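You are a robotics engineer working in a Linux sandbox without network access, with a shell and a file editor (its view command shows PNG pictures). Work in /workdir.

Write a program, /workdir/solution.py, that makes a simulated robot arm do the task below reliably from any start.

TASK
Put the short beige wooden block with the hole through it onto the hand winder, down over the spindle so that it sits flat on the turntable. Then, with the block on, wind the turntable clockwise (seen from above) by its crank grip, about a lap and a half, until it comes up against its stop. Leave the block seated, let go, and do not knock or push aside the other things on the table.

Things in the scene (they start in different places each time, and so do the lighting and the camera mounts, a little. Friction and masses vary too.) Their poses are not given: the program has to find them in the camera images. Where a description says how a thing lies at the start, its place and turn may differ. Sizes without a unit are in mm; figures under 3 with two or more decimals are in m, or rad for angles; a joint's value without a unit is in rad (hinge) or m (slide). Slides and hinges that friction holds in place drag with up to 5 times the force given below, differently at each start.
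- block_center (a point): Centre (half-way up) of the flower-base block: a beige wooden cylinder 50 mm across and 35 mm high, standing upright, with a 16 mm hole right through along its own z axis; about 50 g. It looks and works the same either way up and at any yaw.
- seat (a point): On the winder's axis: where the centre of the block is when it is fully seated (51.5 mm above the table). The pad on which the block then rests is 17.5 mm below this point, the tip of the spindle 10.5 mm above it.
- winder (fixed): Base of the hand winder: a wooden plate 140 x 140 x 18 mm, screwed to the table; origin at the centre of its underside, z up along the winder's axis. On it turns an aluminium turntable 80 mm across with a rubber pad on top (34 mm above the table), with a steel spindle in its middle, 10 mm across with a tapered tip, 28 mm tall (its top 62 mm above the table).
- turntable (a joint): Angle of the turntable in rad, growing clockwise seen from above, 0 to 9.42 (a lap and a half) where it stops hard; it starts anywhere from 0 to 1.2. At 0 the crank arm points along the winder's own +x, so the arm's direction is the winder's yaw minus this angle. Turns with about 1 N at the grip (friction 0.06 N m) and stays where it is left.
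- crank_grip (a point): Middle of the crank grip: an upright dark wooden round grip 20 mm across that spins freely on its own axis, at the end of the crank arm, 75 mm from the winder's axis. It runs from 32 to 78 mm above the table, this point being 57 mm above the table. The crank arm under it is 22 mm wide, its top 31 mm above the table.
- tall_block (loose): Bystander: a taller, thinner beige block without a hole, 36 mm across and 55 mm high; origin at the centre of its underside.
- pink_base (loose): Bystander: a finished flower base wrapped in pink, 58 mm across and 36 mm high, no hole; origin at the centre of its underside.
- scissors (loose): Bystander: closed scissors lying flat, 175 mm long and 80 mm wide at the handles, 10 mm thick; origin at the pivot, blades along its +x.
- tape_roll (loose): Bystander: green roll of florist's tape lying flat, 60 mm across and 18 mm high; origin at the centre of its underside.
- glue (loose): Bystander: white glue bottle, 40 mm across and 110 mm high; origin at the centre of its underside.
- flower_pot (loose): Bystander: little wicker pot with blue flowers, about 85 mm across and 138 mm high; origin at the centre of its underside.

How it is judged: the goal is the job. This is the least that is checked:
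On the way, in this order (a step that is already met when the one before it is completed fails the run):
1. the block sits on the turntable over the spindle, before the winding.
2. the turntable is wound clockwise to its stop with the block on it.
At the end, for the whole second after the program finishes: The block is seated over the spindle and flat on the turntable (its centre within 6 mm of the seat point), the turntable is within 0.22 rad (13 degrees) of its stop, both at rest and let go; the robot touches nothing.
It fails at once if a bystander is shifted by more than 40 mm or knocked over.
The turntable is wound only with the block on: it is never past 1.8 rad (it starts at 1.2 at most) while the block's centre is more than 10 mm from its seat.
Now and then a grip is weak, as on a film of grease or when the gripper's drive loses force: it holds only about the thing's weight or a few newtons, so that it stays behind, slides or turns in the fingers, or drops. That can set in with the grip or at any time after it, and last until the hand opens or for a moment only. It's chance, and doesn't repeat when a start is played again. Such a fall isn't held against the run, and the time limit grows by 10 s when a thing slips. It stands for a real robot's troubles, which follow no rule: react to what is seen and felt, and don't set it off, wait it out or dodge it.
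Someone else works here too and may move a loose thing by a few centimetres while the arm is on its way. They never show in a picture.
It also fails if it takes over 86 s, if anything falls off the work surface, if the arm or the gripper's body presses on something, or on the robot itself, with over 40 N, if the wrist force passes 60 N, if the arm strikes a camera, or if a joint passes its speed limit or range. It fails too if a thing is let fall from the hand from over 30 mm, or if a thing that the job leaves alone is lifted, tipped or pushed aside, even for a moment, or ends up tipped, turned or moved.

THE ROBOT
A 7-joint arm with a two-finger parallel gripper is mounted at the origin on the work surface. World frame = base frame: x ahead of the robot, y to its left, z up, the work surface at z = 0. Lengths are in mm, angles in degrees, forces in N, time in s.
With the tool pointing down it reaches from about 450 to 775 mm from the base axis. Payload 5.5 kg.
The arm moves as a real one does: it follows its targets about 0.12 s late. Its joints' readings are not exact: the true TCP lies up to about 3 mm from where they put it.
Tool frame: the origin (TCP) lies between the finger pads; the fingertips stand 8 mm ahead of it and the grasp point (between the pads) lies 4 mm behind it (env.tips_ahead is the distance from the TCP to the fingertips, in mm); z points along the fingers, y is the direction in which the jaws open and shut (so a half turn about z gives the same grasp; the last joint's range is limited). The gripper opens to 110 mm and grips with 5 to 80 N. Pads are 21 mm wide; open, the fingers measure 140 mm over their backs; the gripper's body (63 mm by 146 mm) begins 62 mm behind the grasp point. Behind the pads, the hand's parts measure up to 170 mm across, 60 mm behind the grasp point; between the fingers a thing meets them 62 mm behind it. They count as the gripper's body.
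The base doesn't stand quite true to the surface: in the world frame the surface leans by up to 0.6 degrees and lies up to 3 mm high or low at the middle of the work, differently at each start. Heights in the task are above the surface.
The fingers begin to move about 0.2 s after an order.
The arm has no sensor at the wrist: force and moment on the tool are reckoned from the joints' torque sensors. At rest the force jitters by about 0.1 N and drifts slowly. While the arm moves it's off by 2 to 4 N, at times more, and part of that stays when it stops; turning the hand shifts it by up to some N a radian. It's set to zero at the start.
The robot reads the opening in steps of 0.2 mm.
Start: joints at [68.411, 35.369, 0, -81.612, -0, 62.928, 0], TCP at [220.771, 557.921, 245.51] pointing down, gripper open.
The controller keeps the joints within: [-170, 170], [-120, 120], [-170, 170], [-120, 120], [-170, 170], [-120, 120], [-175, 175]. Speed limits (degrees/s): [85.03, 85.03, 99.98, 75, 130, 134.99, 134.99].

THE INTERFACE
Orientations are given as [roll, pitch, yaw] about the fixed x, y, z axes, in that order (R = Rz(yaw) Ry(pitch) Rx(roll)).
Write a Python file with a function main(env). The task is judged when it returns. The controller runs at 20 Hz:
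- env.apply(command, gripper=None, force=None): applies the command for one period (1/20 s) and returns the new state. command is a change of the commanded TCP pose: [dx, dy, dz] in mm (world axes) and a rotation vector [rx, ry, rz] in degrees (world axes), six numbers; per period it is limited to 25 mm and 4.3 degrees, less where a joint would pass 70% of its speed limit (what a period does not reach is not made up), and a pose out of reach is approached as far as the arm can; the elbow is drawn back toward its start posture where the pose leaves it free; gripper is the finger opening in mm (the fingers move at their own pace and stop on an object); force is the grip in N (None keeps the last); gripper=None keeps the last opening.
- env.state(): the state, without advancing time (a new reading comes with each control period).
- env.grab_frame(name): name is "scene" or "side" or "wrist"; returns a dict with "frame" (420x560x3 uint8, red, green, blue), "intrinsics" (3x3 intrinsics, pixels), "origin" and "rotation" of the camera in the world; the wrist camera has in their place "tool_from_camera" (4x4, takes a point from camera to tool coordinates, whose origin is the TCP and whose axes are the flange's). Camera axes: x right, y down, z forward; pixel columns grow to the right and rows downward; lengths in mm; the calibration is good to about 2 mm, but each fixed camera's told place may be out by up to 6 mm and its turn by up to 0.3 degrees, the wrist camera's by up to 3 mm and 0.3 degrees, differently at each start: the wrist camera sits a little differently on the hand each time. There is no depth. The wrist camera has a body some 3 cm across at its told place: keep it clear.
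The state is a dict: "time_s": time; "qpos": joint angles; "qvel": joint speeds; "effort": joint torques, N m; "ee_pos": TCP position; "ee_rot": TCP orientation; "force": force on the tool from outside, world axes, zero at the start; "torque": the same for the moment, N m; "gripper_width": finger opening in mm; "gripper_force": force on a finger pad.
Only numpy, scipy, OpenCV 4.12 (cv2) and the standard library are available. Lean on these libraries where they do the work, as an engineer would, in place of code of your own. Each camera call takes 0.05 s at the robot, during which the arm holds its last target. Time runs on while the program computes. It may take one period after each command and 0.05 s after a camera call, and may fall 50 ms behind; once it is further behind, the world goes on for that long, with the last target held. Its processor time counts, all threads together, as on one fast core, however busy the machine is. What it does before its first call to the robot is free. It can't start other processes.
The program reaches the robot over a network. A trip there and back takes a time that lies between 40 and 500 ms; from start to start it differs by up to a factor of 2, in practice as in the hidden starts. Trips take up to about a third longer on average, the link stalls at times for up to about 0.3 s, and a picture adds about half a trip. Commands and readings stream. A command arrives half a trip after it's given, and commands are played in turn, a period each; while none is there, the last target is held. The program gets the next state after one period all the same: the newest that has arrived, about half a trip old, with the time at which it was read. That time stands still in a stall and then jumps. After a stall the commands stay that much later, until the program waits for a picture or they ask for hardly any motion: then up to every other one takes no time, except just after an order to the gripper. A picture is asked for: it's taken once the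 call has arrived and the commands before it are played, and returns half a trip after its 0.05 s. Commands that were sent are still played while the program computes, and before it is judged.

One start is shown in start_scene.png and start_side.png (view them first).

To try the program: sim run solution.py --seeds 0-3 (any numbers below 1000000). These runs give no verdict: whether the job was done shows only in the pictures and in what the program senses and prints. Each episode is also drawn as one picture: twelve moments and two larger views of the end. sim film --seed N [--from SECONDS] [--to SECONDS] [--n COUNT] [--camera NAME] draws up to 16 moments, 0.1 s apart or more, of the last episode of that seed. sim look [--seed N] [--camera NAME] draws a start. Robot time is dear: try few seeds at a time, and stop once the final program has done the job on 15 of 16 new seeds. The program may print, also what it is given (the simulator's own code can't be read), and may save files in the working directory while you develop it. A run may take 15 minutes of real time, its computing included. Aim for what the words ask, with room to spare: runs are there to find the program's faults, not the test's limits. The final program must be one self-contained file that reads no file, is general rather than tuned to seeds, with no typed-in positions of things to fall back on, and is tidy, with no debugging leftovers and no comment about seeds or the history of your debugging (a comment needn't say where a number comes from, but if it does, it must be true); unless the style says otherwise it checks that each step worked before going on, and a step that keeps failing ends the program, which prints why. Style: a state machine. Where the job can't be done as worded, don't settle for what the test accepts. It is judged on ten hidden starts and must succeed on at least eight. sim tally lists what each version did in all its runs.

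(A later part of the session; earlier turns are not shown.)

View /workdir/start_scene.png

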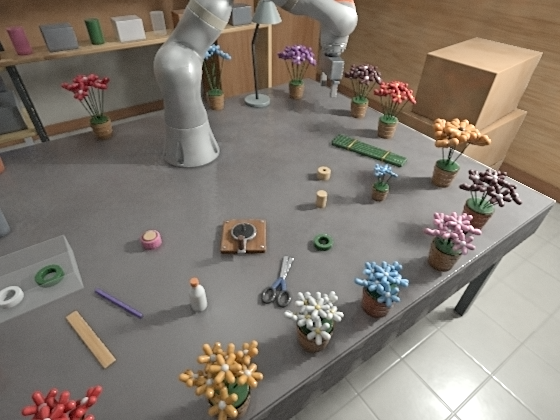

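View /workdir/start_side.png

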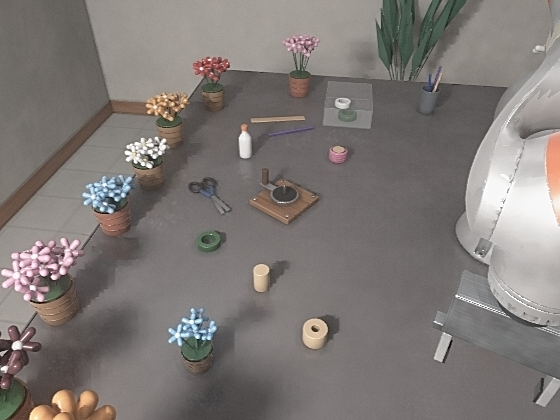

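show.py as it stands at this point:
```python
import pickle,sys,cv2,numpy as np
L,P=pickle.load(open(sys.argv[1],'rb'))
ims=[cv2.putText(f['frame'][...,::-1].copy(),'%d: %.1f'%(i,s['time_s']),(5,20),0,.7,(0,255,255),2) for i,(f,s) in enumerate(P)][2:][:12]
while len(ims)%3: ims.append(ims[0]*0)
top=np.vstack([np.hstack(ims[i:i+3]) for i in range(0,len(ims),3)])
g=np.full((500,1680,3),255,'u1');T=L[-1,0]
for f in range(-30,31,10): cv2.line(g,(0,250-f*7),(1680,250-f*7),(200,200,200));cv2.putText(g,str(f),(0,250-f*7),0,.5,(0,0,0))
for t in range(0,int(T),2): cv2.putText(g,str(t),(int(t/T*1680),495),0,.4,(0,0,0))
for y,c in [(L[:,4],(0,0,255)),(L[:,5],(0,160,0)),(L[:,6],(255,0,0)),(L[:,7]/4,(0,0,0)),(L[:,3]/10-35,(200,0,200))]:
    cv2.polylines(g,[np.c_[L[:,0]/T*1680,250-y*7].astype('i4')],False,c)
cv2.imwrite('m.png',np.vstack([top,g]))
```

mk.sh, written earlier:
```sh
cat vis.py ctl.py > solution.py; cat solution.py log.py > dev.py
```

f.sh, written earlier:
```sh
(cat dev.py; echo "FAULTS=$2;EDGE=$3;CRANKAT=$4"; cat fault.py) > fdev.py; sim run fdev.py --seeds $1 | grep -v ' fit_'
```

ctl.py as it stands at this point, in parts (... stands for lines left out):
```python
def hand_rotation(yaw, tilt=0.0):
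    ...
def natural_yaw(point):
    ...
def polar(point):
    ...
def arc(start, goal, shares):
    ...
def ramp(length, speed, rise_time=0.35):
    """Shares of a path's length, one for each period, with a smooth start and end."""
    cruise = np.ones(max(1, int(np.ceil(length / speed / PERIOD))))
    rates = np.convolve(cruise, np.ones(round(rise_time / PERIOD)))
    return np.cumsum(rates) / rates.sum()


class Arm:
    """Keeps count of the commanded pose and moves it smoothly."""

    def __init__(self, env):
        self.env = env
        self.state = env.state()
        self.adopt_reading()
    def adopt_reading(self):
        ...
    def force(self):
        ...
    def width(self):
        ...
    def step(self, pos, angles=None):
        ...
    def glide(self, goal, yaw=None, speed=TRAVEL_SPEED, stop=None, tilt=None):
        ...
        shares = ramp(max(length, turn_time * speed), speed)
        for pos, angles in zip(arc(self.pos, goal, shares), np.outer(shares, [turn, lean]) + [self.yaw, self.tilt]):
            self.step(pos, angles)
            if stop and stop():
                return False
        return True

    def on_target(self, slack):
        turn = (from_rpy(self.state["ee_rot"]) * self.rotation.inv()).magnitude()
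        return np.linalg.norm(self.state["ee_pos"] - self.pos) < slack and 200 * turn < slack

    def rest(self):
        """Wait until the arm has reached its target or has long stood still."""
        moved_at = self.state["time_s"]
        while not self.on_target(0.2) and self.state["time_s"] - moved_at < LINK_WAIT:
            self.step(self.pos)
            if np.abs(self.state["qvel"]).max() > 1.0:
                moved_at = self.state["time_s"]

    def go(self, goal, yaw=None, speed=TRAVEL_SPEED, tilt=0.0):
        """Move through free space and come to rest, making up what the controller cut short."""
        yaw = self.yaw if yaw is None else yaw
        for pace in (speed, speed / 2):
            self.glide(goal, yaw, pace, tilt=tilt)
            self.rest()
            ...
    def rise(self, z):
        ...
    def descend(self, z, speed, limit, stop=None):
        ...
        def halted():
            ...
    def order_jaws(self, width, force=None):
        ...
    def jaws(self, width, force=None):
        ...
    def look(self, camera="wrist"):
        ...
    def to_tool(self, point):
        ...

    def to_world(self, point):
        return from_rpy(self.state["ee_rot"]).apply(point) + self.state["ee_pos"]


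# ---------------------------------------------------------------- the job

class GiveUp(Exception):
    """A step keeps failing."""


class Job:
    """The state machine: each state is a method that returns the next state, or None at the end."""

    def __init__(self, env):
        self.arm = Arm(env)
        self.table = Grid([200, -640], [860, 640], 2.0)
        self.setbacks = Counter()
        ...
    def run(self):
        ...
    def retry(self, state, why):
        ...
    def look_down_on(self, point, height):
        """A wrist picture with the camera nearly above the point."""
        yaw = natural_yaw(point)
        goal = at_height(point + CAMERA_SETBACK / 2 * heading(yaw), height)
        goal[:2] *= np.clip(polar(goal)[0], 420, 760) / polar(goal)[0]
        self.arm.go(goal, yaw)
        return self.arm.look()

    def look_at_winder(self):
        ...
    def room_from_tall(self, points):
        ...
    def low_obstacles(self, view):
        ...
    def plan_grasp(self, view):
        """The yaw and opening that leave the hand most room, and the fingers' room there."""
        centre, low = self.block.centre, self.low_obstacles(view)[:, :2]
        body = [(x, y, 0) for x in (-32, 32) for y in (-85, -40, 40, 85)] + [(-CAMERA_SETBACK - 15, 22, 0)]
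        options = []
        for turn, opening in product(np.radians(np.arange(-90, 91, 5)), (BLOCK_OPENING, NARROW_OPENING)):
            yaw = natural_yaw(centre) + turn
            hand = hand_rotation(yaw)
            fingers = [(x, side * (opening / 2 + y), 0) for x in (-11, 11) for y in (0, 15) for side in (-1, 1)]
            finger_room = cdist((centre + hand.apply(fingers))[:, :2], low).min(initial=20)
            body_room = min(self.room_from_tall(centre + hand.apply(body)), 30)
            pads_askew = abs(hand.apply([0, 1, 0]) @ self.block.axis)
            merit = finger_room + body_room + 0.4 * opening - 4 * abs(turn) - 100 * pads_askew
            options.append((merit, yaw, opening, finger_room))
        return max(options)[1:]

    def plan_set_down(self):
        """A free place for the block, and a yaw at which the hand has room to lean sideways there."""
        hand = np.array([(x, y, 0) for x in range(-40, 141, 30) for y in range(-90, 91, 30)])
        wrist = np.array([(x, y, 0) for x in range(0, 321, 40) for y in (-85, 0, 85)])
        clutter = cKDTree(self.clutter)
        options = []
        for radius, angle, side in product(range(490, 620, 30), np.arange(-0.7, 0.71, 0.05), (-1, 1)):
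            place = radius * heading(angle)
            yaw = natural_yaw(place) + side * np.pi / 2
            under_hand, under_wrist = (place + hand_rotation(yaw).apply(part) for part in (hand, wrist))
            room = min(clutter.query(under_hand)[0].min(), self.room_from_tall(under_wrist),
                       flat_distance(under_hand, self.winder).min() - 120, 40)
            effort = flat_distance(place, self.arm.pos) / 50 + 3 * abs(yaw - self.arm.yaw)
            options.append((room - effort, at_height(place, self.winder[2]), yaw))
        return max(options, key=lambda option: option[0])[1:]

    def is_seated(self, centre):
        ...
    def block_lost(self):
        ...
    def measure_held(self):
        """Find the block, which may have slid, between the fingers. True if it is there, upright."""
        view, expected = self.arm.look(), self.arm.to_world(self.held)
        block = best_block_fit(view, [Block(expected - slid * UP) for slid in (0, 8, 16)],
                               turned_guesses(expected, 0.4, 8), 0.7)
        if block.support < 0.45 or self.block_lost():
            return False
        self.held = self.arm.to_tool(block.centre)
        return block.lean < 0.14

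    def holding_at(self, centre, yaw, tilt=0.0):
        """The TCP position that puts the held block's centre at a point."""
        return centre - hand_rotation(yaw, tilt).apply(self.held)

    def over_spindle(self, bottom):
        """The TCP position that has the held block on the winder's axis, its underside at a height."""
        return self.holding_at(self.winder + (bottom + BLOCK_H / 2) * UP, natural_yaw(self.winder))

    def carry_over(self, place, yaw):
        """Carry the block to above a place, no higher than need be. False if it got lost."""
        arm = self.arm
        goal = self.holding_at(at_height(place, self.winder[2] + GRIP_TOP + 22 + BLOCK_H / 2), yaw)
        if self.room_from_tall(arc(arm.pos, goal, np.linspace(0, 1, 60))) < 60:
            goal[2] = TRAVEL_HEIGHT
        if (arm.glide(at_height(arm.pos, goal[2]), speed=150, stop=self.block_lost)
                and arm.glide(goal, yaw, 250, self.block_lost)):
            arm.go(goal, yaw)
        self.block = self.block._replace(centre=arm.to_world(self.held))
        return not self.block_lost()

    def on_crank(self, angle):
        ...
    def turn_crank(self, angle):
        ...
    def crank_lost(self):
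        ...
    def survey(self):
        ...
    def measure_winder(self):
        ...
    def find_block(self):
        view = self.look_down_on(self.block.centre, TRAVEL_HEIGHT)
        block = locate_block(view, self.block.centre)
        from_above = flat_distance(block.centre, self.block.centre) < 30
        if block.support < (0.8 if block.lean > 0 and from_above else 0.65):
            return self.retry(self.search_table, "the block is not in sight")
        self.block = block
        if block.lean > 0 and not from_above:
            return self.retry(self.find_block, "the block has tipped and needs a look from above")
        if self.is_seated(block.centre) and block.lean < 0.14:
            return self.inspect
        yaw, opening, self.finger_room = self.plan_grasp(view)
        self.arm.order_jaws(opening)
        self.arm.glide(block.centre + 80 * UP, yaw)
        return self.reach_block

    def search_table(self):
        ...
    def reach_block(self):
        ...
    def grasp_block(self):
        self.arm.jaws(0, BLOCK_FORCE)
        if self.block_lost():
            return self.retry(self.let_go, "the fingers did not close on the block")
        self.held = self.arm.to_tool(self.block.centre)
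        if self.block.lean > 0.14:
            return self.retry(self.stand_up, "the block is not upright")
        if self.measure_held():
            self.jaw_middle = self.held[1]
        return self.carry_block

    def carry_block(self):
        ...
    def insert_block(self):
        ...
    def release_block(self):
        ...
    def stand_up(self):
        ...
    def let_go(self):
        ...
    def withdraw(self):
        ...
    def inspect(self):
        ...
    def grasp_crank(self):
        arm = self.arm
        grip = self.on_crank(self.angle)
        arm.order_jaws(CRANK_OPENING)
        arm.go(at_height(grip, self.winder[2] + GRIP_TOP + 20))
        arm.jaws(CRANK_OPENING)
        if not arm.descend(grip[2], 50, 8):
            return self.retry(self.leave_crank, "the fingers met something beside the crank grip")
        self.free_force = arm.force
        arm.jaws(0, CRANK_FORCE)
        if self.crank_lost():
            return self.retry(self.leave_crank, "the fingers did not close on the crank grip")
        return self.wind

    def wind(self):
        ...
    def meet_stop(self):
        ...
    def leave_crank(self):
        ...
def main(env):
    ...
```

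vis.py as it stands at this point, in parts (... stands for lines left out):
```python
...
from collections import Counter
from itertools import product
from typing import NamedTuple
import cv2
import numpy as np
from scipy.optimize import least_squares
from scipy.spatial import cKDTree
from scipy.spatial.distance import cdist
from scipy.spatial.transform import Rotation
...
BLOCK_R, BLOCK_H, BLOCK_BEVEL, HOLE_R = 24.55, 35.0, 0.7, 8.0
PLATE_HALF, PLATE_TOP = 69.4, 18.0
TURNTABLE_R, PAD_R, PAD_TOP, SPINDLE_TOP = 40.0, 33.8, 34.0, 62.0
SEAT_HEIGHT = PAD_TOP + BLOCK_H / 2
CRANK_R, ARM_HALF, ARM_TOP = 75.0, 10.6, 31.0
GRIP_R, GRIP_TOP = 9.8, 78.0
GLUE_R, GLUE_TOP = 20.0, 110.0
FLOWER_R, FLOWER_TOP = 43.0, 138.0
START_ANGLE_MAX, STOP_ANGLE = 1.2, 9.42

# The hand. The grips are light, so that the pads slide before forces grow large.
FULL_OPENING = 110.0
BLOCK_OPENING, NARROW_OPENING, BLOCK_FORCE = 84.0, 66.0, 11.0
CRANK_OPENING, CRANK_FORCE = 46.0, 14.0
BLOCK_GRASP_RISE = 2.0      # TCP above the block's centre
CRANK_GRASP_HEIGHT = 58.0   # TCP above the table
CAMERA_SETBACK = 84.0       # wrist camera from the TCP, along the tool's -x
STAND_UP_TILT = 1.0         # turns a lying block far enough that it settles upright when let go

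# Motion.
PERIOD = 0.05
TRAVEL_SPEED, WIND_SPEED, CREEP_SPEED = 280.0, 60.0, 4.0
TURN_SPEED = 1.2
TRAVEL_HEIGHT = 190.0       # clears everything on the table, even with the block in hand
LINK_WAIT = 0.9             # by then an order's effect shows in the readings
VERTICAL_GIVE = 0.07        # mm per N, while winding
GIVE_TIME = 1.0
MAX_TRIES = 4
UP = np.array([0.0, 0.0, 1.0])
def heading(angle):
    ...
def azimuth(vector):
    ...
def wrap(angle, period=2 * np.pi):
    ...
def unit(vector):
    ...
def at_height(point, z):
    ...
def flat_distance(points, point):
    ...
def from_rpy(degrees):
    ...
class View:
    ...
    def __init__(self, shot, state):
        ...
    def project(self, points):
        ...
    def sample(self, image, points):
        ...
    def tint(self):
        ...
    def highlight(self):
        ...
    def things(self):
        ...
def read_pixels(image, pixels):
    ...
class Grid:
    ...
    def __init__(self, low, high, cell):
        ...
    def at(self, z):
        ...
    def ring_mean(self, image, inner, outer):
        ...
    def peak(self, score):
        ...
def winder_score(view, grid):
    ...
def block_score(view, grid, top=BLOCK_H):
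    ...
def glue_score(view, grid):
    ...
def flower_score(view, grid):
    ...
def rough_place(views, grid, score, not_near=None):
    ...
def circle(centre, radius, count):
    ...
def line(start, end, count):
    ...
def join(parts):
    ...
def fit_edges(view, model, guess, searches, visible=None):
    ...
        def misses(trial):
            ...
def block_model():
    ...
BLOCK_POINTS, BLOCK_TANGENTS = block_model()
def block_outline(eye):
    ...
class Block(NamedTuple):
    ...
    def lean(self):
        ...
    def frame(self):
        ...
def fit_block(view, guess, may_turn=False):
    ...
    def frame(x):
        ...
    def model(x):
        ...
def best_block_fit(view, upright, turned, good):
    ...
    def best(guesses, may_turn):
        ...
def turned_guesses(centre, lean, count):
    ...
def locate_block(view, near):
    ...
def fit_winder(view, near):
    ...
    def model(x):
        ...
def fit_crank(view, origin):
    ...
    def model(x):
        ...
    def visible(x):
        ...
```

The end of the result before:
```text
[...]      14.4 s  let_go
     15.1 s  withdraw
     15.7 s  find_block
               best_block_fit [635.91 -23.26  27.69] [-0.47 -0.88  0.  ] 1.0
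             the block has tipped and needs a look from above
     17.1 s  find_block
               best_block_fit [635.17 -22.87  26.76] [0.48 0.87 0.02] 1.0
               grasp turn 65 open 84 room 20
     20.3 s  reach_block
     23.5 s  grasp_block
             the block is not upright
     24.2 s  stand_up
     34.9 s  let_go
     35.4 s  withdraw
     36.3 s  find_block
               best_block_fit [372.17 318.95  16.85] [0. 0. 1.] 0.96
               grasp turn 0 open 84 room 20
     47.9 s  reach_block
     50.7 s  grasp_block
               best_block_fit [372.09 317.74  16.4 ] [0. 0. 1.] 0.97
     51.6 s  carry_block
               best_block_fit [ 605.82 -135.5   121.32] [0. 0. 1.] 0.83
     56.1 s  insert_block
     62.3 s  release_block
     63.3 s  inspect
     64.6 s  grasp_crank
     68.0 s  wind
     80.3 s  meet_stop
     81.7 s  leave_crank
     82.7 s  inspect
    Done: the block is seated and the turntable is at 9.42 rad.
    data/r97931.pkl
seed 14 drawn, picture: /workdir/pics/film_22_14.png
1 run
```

```bash
cd /workdir; sim film --seed 14 --from 28 --to 47 --n 16 --camera scene; python3 - <<'E'
import pickle,numpy as np
np.set_printoptions(precision=1,suppress=True,linewidth=150)
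L,P=pickle.load(open('data/r97931.pkl','rb'))
print(L[(L[:,0]>24)&(L[:,0]<48)][::10])
print([(round(p[1]['time_s'],1),p[1]['qpos']) for p in P[-8:]])
E
```

```text
picture: /workdir/pics/part_1_14.png
[[ 24.  636.7 -25.   29.1   0.1   0.7  -0.1  50.6  11.  636.7 -25.   29.1]
 [ 24.5 636.6 -25.   32.6   0.1   0.2  -2.   50.6  11.  636.7 -25.   50.9]
 [ 25.  636.8 -25.   93.5  -1.3   2.1  -1.1  50.6  11.  636.7 -25.  117.3]
 [ 25.5 634.1 -15.9 123.5  -0.1  -0.9  -1.3  50.6  11.  624.2  15.6 123.6]
 [ 26.  600.6  73.7 123.5   0.6   0.2  -0.7  50.6  11.  582.2 109.4 123.6]
 [ 26.5 551.3 158.6 123.6  -0.1   0.3  -1.7  50.6  11.  527.1 190.3 123.6]
 [ 27.  488.7 232.2 123.6   0.3   1.1  -1.3  50.6  11.  461.9 256.6 123.6]
 [ 27.5 420.2 288.4 123.6  -0.3   3.1  -1.4  50.6  11.  390.8 306.8 123.6]
 [ 28.  375.1 315.5 123.6   0.3   0.6  -1.4  50.6  11.  374.8 315.7 123.6]
 [ 28.5 374.8 315.6 121.2   0.9   1.8   0.1  50.6  11.  374.6 315.8 115.7]
 [ 29.  374.3 315.9 106.4   0.3   0.2  -0.7  50.6  11.  374.3 316.2  99.9]
 [ 29.5 374.1 316.3  90.4   0.2   0.7   0.4  50.6  11.  374.  316.5  84.1]
 [ 30.  373.9 316.7  76.   -0.1   0.1  -0.7  50.6  11.  373.8 316.9  68.5]
 [ 30.5 373.6 317.   65.1   0.3   1.2  -0.8  50.6  11.  373.7 317.   65.2]
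 [ 31.  373.7 317.   63.9   1.2   0.9   0.6  50.6  11.  373.7 317.   59. ]
 [ 31.5 373.7 317.   53.1   1.5   1.2  -0.8  50.6  11.  373.7 317.   46.8]
 [ 32.  373.7 317.   43.5   1.1   1.8  -0.9  50.6  11.  373.7 317.   43.2]
 [ 32.5 373.7 317.   42.5   0.5   1.9  -1.   50.6  11.  373.7 317.   40.8]
 [ 33.  373.7 317.   38.8   0.9   0.8  -1.8  50.6  11.  373.7 317.   36.8]
 [ 33.5 373.7 317.   34.7   0.7   0.1  -2.   50.6  11.  373.7 317.   32.8]
 [ 34.  373.7 317.   30.7  -0.7  -0.2  -0.5  50.6  11.  373.7 317.   28.8]
 [ 34.5 373.7 317.   26.7   1.    0.8  -0.6  50.6  11.  373.7 317.   24.8]
 [ 35.  373.8 316.9  23.4   0.4   2.5   9.7  50.6  11.  373.7 317.   24.7]
 [ 35.5 373.7 317.   24.7   0.8   0.2  -0.3  65.8   0.  373.7 317.   36.5]
 [ 36.  373.8 317.2  89.9   1.    1.4  -1.   66.1   0.  373.7 317.  160.5]
 [ 36.5 373.8 317.1 188.1   1.5   1.1  -0.6  66.1   0.  373.  316.3 190. ]
 [ 37.  371.1 314.4 190.    2.    1.8  -0.7 109.9   0.  368.3 312.  190. ]
 [ 37.5 366.1 309.8 190.   -0.6   1.1   0.  110.1   0.  363.4 307.5 190. ]
 [ 38.  363.4 309.2 190.4   1.2   1.6  -1.5 110.1   0.  358.4 303.  190. ]
 [ 38.5 364.8 314.  192.5   0.3   1.2  -0.1 110.1   0.  353.5 298.5 190. ]
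 [ 39.  359.8 309.2 192.4  -0.1  -0.7  -1.8 110.1   0.  348.6 294.  190. ]
 [ 39.5 355.  304.9 192.4   0.7   1.3  -1.1 110.1   0.  343.7 289.6 190. ]
 [ 40.  351.3 301.7 192.5   0.3   1.5  -1.3 110.1   0.  342.6 288.6 190. ]
 [ 40.5 351.2 301.5 192.5  -0.3   1.6  -0.9 110.1   0.  342.6 288.6 190. ]
 [ 41.  351.2 301.5 192.5   0.1   1.6  -0.6 110.1   0.  342.6 288.6 190. ]
 [ 41.5 351.2 301.5 192.5  -0.2   1.6  -1.  110.1   0.  342.6 288.6 190. ]
 [ 42.  351.2 301.5 192.5  -0.1   1.7  -0.9 110.1   0.  342.6 288.6 190. ]
 [ 42.5 351.2 301.5 192.5   0.    1.5  -0.8 110.1   0.  342.6 288.6 190. ]
 [ 43.  351.2 301.5 192.5  -0.2   1.5  -0.7 110.1   0.  342.6 288.6 190. ]
 [ 43.5 351.2 301.5 192.5  -0.    1.4  -0.7 110.1   0.  342.6 288.6 190. ]
 [ 44.  351.2 301.5 192.5   0.1   1.4  -0.8 110.1   0.  342.6 288.6 190. ]
 [ 44.5 351.2 301.5 192.5   0.2   1.6  -0.8 110.1   0.  342.6 288.6 190. ]
 [ 45.  351.2 301.5 192.5  -0.    1.8  -0.8 110.1   0.  342.6 288.6 190. ]
 [ 45.5 351.2 301.5 192.5   0.1   1.6  -0.9 110.1   0.  342.6 288.6 190. ]
 [ 46.  351.2 301.5 192.5   0.1   1.7  -0.9 110.1   0.  342.6 288.6 190. ]
 [ 46.5 347.3 295.5 191.3   0.    2.1  -1.2 110.1   0.  334.1 275.7 187.5]
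 [ 47.3 342.7 288.7 189.9   0.2   0.   -0.5 110.1   0.  337.3 278.9 177.5]
 [ 47.8 364.2 310.6 122.7  -0.2   0.3  -2.3  84.    0.  363.1 305.5  96. ]]
[(18.7, array([ -2.8,  38.6,   1. , -85.2,  -0.8,  56.2,   0.5])), (21.8, array([ -6.8,  53.4,   7.7, -78.4,  -8.2,  48.8, -59.7])), (47.0, array([  38.2,   22.9,    2.3, -111.8,   -1.3,   45.3,    1.1])), (49.0, array([  39.6,   41.3,    1.2, -106.5,   -1.5,   32.2,    1.2])), (51.6, array([  40.2,   46.6,    0.6, -106. ,   -0.9,   27.4,    0.7])), (56.1, array([ -8.1,  47.2,  -7. , -81.3,   6.5,  51.9,  -4.3])), (64.6, array([-12.4,  39. ,  -0.3, -89.2,   0.3,  51.9,  -0.2])), (84.0, array([-12.7,  39. ,   0.1, -89.2,  -0.1,  51.9,   0.1]))]
```

View /workdir/pics/part_1_14.png

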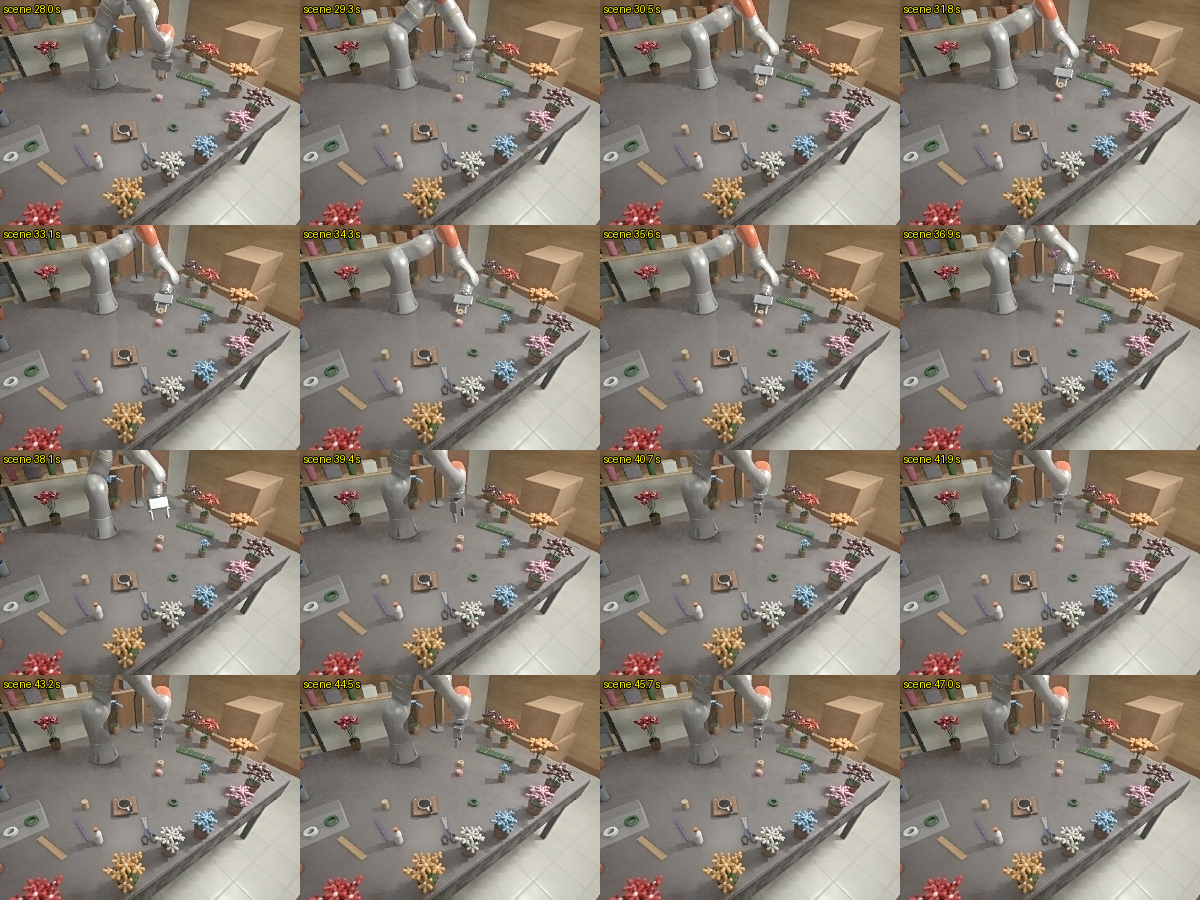

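```bash
cd /workdir; python3 - <<'E'
s=open('ctl.py').read()
i=s.index('    def rest(');j=s.index('    def go(')
s=s[:i]+'''    def rest(self):
        """Wait until the hand has reached its target or has long stood still."""
        mark = self.state
        while not self.on_target(0.2) and self.state["time_s"] - mark["time_s"] < LINK_WAIT:
            self.step(self.pos)
            if pose_gap(self.state, mark["ee_pos"], from_rpy(mark["ee_rot"])) > 0.5:
                mark = self.state

'''+s[j:]
i=s.index('    def on_target(');j=s.index('    def rest(')
s=s[:i]+'''    def on_target(self, slack):
        return pose_gap(self.state, self.pos, self.rotation) < slack

'''+s[j:]
s=s.replace('''def ramp(''','''def pose_gap(state, pos, rotation):
    """How far the hand is from a pose, a turn counting as the shift it causes 200 mm away."""
    turn = (from_rpy(state["ee_rot"]) * rotation.inv()).magnitude()
    return max(np.linalg.norm(state["ee_pos"] - pos), 200 * turn)


def ramp(''')
s=s.replace('range(490, 620, 30)','range(520, 650, 30)')
s=s.replace('lean < 0.14','lean < UPRIGHT_LEAN').replace('lean > 0.14','lean >= UPRIGHT_LEAN')
open('ctl.py','w').write(s)
s=open('vis.py').read()
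s=s.replace('280.0, 60.0, 4.0','280.0, 70.0, 4.0').replace('START_ANGLE_MAX, STOP_ANGLE = 1.2, 9.42\n','START_ANGLE_MAX, STOP_ANGLE = 1.2, 9.42\nUPRIGHT_LEAN = 0.14         # a block that leans less still goes over the spindle\n')
open('vis.py','w').write(s)
E
sh mk.sh; sh f.sh 7 "['edge','crank']" 270 8.6; sh f.sh 16 "['edge']" 75 0; sh f.sh 17 "['edge']" 100 0
```

```text
seed 7: ran (58.33 s, 0.68 s of it while the program computed)
  peaks (forces smoothed over 0.04 s; joint_speed as a share of its limit): {'wrist_N': 19.56, 'joint_speed': 0.36}
  printed:
      0.0 s  survey
      0.5 s  measure_winder
      4.2 s  find_block
               best_block_fit [ 484.03 -299.38   15.7 ] [0. 0. 1.] 0.89
               grasp turn 0 open 84 room 20
      7.0 s  reach_block
     10.1 s  grasp_block
               best_block_fit [ 484.91 -298.46   17.05] [0. 0. 1.] 0.9
     11.1 s  carry_block
       INJECT edge 12.4333
             the block slipped out of the fingers
     14.3 s  let_go
     15.1 s  withdraw
     15.7 s  find_block
               best_block_fit [ 542.95 -159.83   17.02] [0. 0. 1.] 1.0
               grasp turn 35 open 84 room 20
     18.5 s  reach_block
     21.5 s  grasp_block
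               best_block_fit [ 543.56 -159.08   18.37] [0. 0. 1.] 0.94
     22.6 s  carry_block
               best_block_fit [560.77   5.68 121.15] [0. 0. 1.] 0.9
     25.2 s  insert_block
     31.4 s  release_block
     32.4 s  inspect
     33.7 s  grasp_crank
     37.1 s  wind
       INJECT crank 45.7417
             the crank grip slipped out of the fingers
     46.3 s  leave_crank
     46.9 s  inspect
     48.4 s  grasp_crank
     51.6 s  wind
     53.0 s  meet_stop
     54.5 s  leave_crank
     55.6 s  inspect
    Done: the block is seated and the turntable is at 9.42 rad.
    data/r73442.pkl
seed 7 drawn, picture: /workdir/pics/film_23_7.png
1 run
seed 16: ran (75.96 s, 0.64 s of it while the program computed)
  peaks (forces smoothed over 0.04 s; joint_speed as a share of its limit): {'wrist_N': 33.29, 'joint_speed': 0.39}; upsets: ['block was moved 20 mm at 2.0 s']
  printed:
      0.0 s  survey
      0.6 s  measure_winder
      3.8 s  find_block
               best_block_fit [511.75 239.29  21.94] [0. 0. 1.] 0.97
               grasp turn 0 open 84 room 20
      6.4 s  reach_block
      9.8 s  grasp_block
               best_block_fit [510.83 239.86  21.71] [0. 0. 1.] 0.96
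     11.0 s  carry_block
       INJECT edge 12.7667
               best_block_fit [441.97  42.16 131.38] [0. 0. 1.] 0.24
             the block slipped out of the fingers
     13.9 s  let_go
     14.7 s  withdraw
     15.3 s  find_block
               best_block_fit [536.66 168.9   21.59] [0. 0. 1.] 0.82
               grasp turn 0 open 84 room 20
     17.6 s  reach_block
     20.7 s  grasp_block
               best_block_fit [534.38 169.59  22.  ] [0. 0. 1.] 0.97
     21.7 s  carry_block
               best_block_fit [427.07  36.21 124.69] [0. 0. 1.] 0.96
     24.5 s  insert_block
     31.0 s  release_block
     32.0 s  inspect
     33.2 s  grasp_crank
     36.7 s  wind
             the crank strains against the hand
     38.1 s  leave_crank
     39.4 s  inspect
     42.8 s  grasp_crank
             the fingers did not close on the crank grip
     48.7 s  leave_crank
     49.8 s  inspect
     51.2 s  grasp_crank
             the fingers did not close on the crank grip
     57.0 s  leave_crank
     58.1 s  inspect
     59.5 s  grasp_crank
             the fingers did not close on the crank grip
     65.3 s  leave_crank
     66.4 s  inspect
     67.8 s  grasp_crank
    Giving up: the fingers did not close on the crank grip (4 times).
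    data/r8466.pkl
seed 16 drawn, picture: /workdir/pics/film_24_16.png
1 run
seed 17: ran (51.63 s, 0.78 s of it while the program computed)
  peaks (forces smoothed over 0.04 s; joint_speed as a share of its limit): {'wrist_N': 23.16, 'joint_speed': 0.45}
  printed:
      0.0 s  survey
      0.4 s  measure_winder
      4.0 s  find_block
               best_block_fit [ 328.41 -377.5    14.95] [0. 0. 1.] 0.85
               grasp turn 0 open 84 room 20
      6.8 s  reach_block
      9.6 s  grasp_block
               best_block_fit [ 329.86 -376.7    17.38] [0. 0. 1.] 0.88
     10.6 s  carry_block
       INJECT edge 12.8833
               best_block_fit [528.35 -88.97  93.48] [0. 0. 1.] 0.26
             the block slipped out of the fingers
     13.9 s  let_go
     14.6 s  withdraw
     15.2 s  find_block
               best_block_fit [ 499.82 -245.32   17.52] [0. 0. 1.] 0.99
               grasp turn 0 open 84 room 20
     17.6 s  reach_block
     20.4 s  grasp_block
               best_block_fit [ 501.68 -243.85   18.74] [0. 0. 1.] 0.88
     21.1 s  carry_block
               best_block_fit [533.03 -87.03 121.24] [0. 0. 1.] 0.89
     23.6 s  insert_block
     29.6 s  release_block
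     30.7 s  inspect
     32.0 s  grasp_crank
     35.3 s  wind
     46.1 s  meet_stop
     47.8 s  leave_crank
     49.0 s  inspect
    Done: the block is seated and the turntable is at 9.43 rad.
    data/r94044.pkl
seed 17 drawn, picture: /workdir/pics/film_25_17.png
1 run
```

```bash
cd /workdir; python3 - <<'E'
import pickle,numpy as np
np.set_printoptions(precision=1,suppress=True,linewidth=150)
for f,a,b in (('r8466',36,49),('r18992',27,40)):
    L,P=pickle.load(open(f'data/{f}.pkl','rb'))
    M=L[(L[:,0]>a)&(L[:,0]<b)]; r=np.hypot(M[:,1],M[:,2]); d=np.hypot(r,M[:,3]+275.5-360)
    print(f,r.min(),d.min(),M[d.argmin()])
    print([(round(p[1]['time_s'],1),p[1]['qpos'][3].round(1),p[1]['ee_pos']) for p in P[2:]])
E
python3 show.py data/r8466.pkl
```

View /workdir/m.png

```text
r8466 404.2450386413017 404.74935965624644 [ 39.2 403.8 -20.1  66.2  -4.8   1.6  -2.2  46.    0.  374.7 -18.  100.5]
[(3.8, np.float64(-117.3), array([418.9,  30.7, 160. ])), (5.6, np.float64(-100.6), array([462.2, 223.7, 190. ])), (7.8, np.float64(-92.9), array([511.8, 239.3,  66.5])), (11.0, np.float64(-92.4), array([511. , 239.5,  23.4])), (13.9, np.float64(-116.7), array([427. ,  35.8, 126.3])), (16.3, np.float64(-116.3), array([418.5,  35.6, 190. ])), (18.8, np.float64(-93.3), array([536.7, 168.9,  66.2])), (21.7, np.float64(-93.1), array([534.6, 169.2,  23.6])), (24.5, np.float64(-116.7), array([427. ,  35.8, 126.3])), (33.2, np.float64(-117.1), array([418.5,  35.5, 167.2])), (42.8, np.float64(-117.1), array([418.5,  35.5, 167.2])), (51.2, np.float64(-117.1), array([418.7,  35.5, 167.1])), (59.5, np.float64(-117.1), array([418.7,  35.5, 167.1])), (67.8, np.float64(-117.1), array([418.7,  35.5, 167.1]))]
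r18992 408.6154543469012 409.30860128560687 [ 31.8 408.6   5.2  60.7 -23.6   3.6   7.2  19.6  14.  407.9  20.2  60.9]
[(3.9, np.float64(-112.4), array([450.,   0., 160.])), (6.0, np.float64(-86.0), array([541.5, 235.3, 190. ])), (8.1, np.float64(-76.4), array([583.5, 272.5,  61.4])), (10.8, np.float64(-75.9), array([582.8, 272.5,  20.1])), (14.3, np.float64(-107.9), array([481.3,   5.3, 121.9])), (23.4, np.float64(-114.1), array([439.4,   5.7, 162.6])), (45.4, np.float64(-114.1), array([439.4,   5.7, 162.7]))]
```

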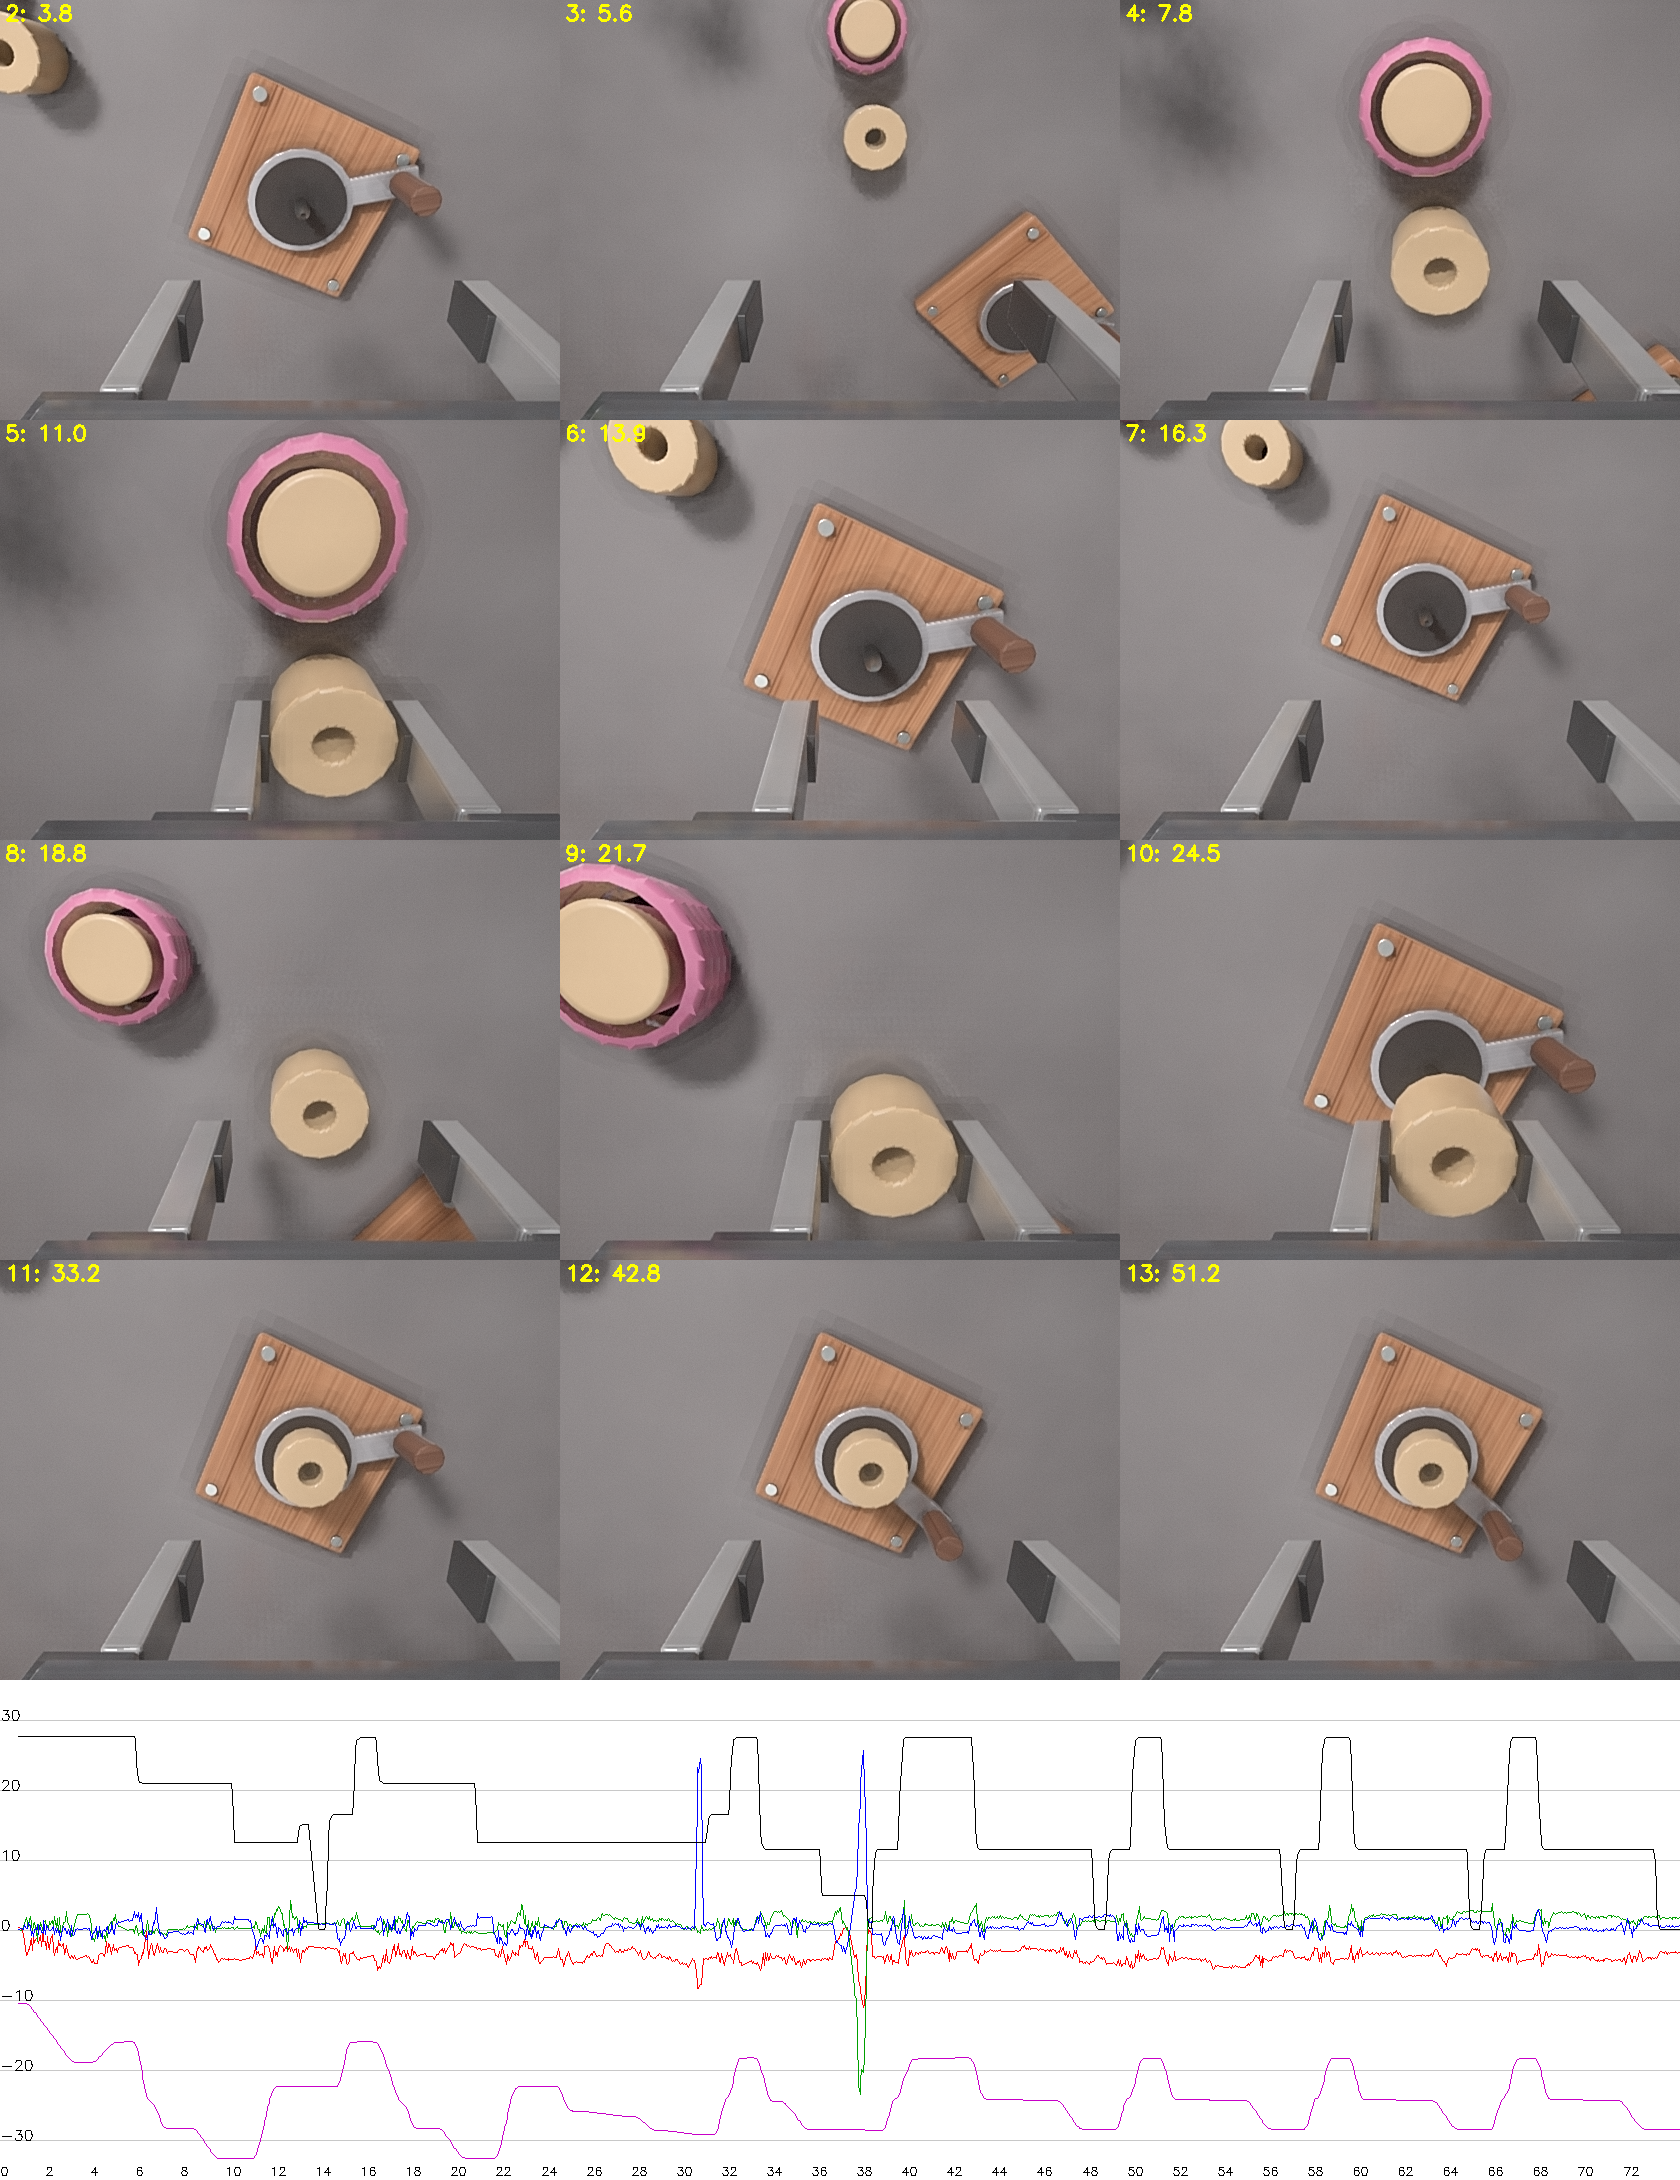

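```bash
cd /workdir; python3 - <<'E'
s=open('ctl.py').read()
def rep(a,b):
    global s
    assert s.count(a)==1,a
    s=s.replace(a,b)
rep('''def arc(''','''def reach_tilt(radius):
    """The outward lean that keeps the wrist far enough from the base for the elbow's range."""
    return -np.arcsin(np.clip((NEAREST_WRIST - radius) / WRIST_TO_TCP, 0, 0.5))


def arc(''')
rep('''class GiveUp(Exception):
    """A step keeps failing."""


''','')
rep('''class Arm:''','''class GiveUp(Exception):
    """A step keeps failing."""


class Arm:''')
i=s.index('    def go(');j=s.index('    def rise(')
s=s[:i]+'''    def go(self, goal, yaw=None, speed=TRAVEL_SPEED, tilt=None):
        """Move through free space and come to rest, making up what the controller cut short."""
        yaw = self.yaw if yaw is None else yaw
        tilt = self.tilt if tilt is None else tilt
        for attempt in range(1, MAX_TRIES + 1):
            self.glide(goal, yaw, speed / attempt, tilt=tilt)
            self.rest()
            if self.on_target(1.0):
                return
            self.adopt_reading()
        raise GiveUp(f"the hand cannot reach {np.round(goal)}")

'''+s[j:]
rep('''np.clip(polar(goal)[0], 420, 760) / polar(goal)[0]
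        self.arm.go(goal, yaw)''','''np.clip(polar(goal)[0], 420, 760) / polar(goal)[0]
        self.arm.go(goal, yaw, tilt=0.0)''')
rep('''        options = []
        for turn, opening in product(np.radians(np.arange(-90, 91, 5)), (BLOCK_OPENING, NARROW_OPENING)):''','''        widest = 90 if polar(centre)[0] > NEAREST_WRIST - 15 else 45    # a lean only helps if it is outward
        options = []
        for turn, opening in product(np.radians(np.arange(-widest, widest + 1, 5)), (BLOCK_OPENING, NARROW_OPENING)):''')
rep('''        self.arm.glide(block.centre + 80 * UP, yaw)
''','''        tilt = reach_tilt(min(polar(block.centre)[0], polar(self.winder)[0]))
        self.arm.glide(block.centre + 80 * UP, yaw, tilt=tilt)
''')
rep('''    def holding_at(self, centre, yaw, tilt=0.0):''','''    def holding_at(self, centre, yaw, tilt):''')
rep('''        return self.holding_at(self.winder + (bottom + BLOCK_H / 2) * UP, natural_yaw(self.winder))''','''        return self.holding_at(self.winder + (bottom + BLOCK_H / 2) * UP, self.arm.yaw, self.arm.tilt)''')
rep('BLOCK_H / 2), yaw)','BLOCK_H / 2), yaw, arm.tilt)')
rep('''        arm.go(at_height(grip, self.winder[2] + GRIP_TOP + 20))''','''        arm.go(at_height(grip, self.winder[2] + GRIP_TOP + 22), tilt=reach_tilt(polar(self.winder)[0] - CRANK_R))''')
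open('ctl.py','w').write(s)
s=open('vis.py').read()
rep('''STAND_UP_TILT''','''WRIST_TO_TCP = 275.0
NEAREST_WRIST = 435.0       # from the base's axis, with some elbow range to spare
STAND_UP_TILT''')
open('vis.py','w').write(s)
E
sh mk.sh; sim run dev.py --seeds 16;  python3 show.py data/r8466.pkl; cp m.png m2.png;  sh f.sh 8 "['edge']" 45 0
```

View /workdir/m2.png

```text
seed 16: ran (43.09 s, 0.49 s of it while the program computed)
  peaks (forces smoothed over 0.04 s; joint_speed as a share of its limit): {'wrist_N': 23.2, 'joint_speed': 0.36}; upsets: ['block was moved 20 mm at 2.0 s']
  printed:
      0.0 s  survey
      0.6 s  measure_winder
               fit_winder [426.93  36.22   7.11] -0.34 0.89
               fit_crank 4.99 0.86
      3.8 s  find_block
               best_block_fit [511.74 239.32  21.78] [0. 0. 1.] 0.93
               grasp turn 0 open 84 room 20
      6.5 s  reach_block
      9.8 s  grasp_block
               best_block_fit [510.86 239.79  21.8 ] [0. 0. 1.] 0.96
     11.0 s  carry_block
               best_block_fit [426.96  36.24 124.56] [0. 0. 1.] 0.96
     13.9 s  insert_block
     20.5 s  release_block
     21.5 s  inspect
               fit_crank 4.98 0.84
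     22.8 s  grasp_crank
     26.4 s  wind
     37.2 s  meet_stop
     38.9 s  leave_crank
     39.9 s  inspect
               fit_crank 2.8 0.89
    Done: the block is seated and the turntable is at 9.42 rad.
    data/r8466.pkl
seed 16 drawn, picture: /workdir/pics/film_26_16.png
1 run
seed 8: ran (53.51 s, 1.03 s of it while the program computed)
  peaks (forces smoothed over 0.04 s; joint_speed as a share of its limit): {'wrist_N': 20.03, 'joint_speed': 0.56}; upsets: ['block was moved 16 mm at 5.4 s']
  printed:
      0.0 s  survey
      0.5 s  measure_winder
      4.0 s  find_block
               best_block_fit [583.54 272.53  18.95] [0. 0. 1.] 0.96
               grasp turn 0 open 84 room 20
      6.9 s  reach_block
      9.8 s  grasp_block
               best_block_fit [582.58 273.44  18.54] [0. 0. 1.] 0.88
     10.8 s  carry_block
       INJECT edge 12.9167
               best_block_fit [496.97   9.53 120.89] [0. 0. 1.] 0.33
             the block is not upright
     14.1 s  stand_up
             the block slipped out of the fingers
     14.4 s  let_go
     15.0 s  withdraw
     15.6 s  find_block
               best_block_fit [579.9  121.8   18.25] [0. 0. 1.] 0.65
               grasp turn 0 open 84 room 20
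     18.2 s  reach_block
     21.4 s  grasp_block
               best_block_fit [577.93 123.74  18.73] [0. 0. 1.] 0.86
     22.2 s  carry_block
               best_block_fit [481.53   6.32 120.27] [0. 0. 1.] 0.92
     24.8 s  insert_block
     30.9 s  release_block
     31.9 s  inspect
     33.2 s  grasp_crank
     36.6 s  wind
     48.2 s  meet_stop
     49.8 s  leave_crank
     50.8 s  inspect
    Done: the block is seated and the turntable is at 9.43 rad.
    data/r18992.pkl
seed 8 drawn, picture: /workdir/pics/film_27_8.png
1 run
```

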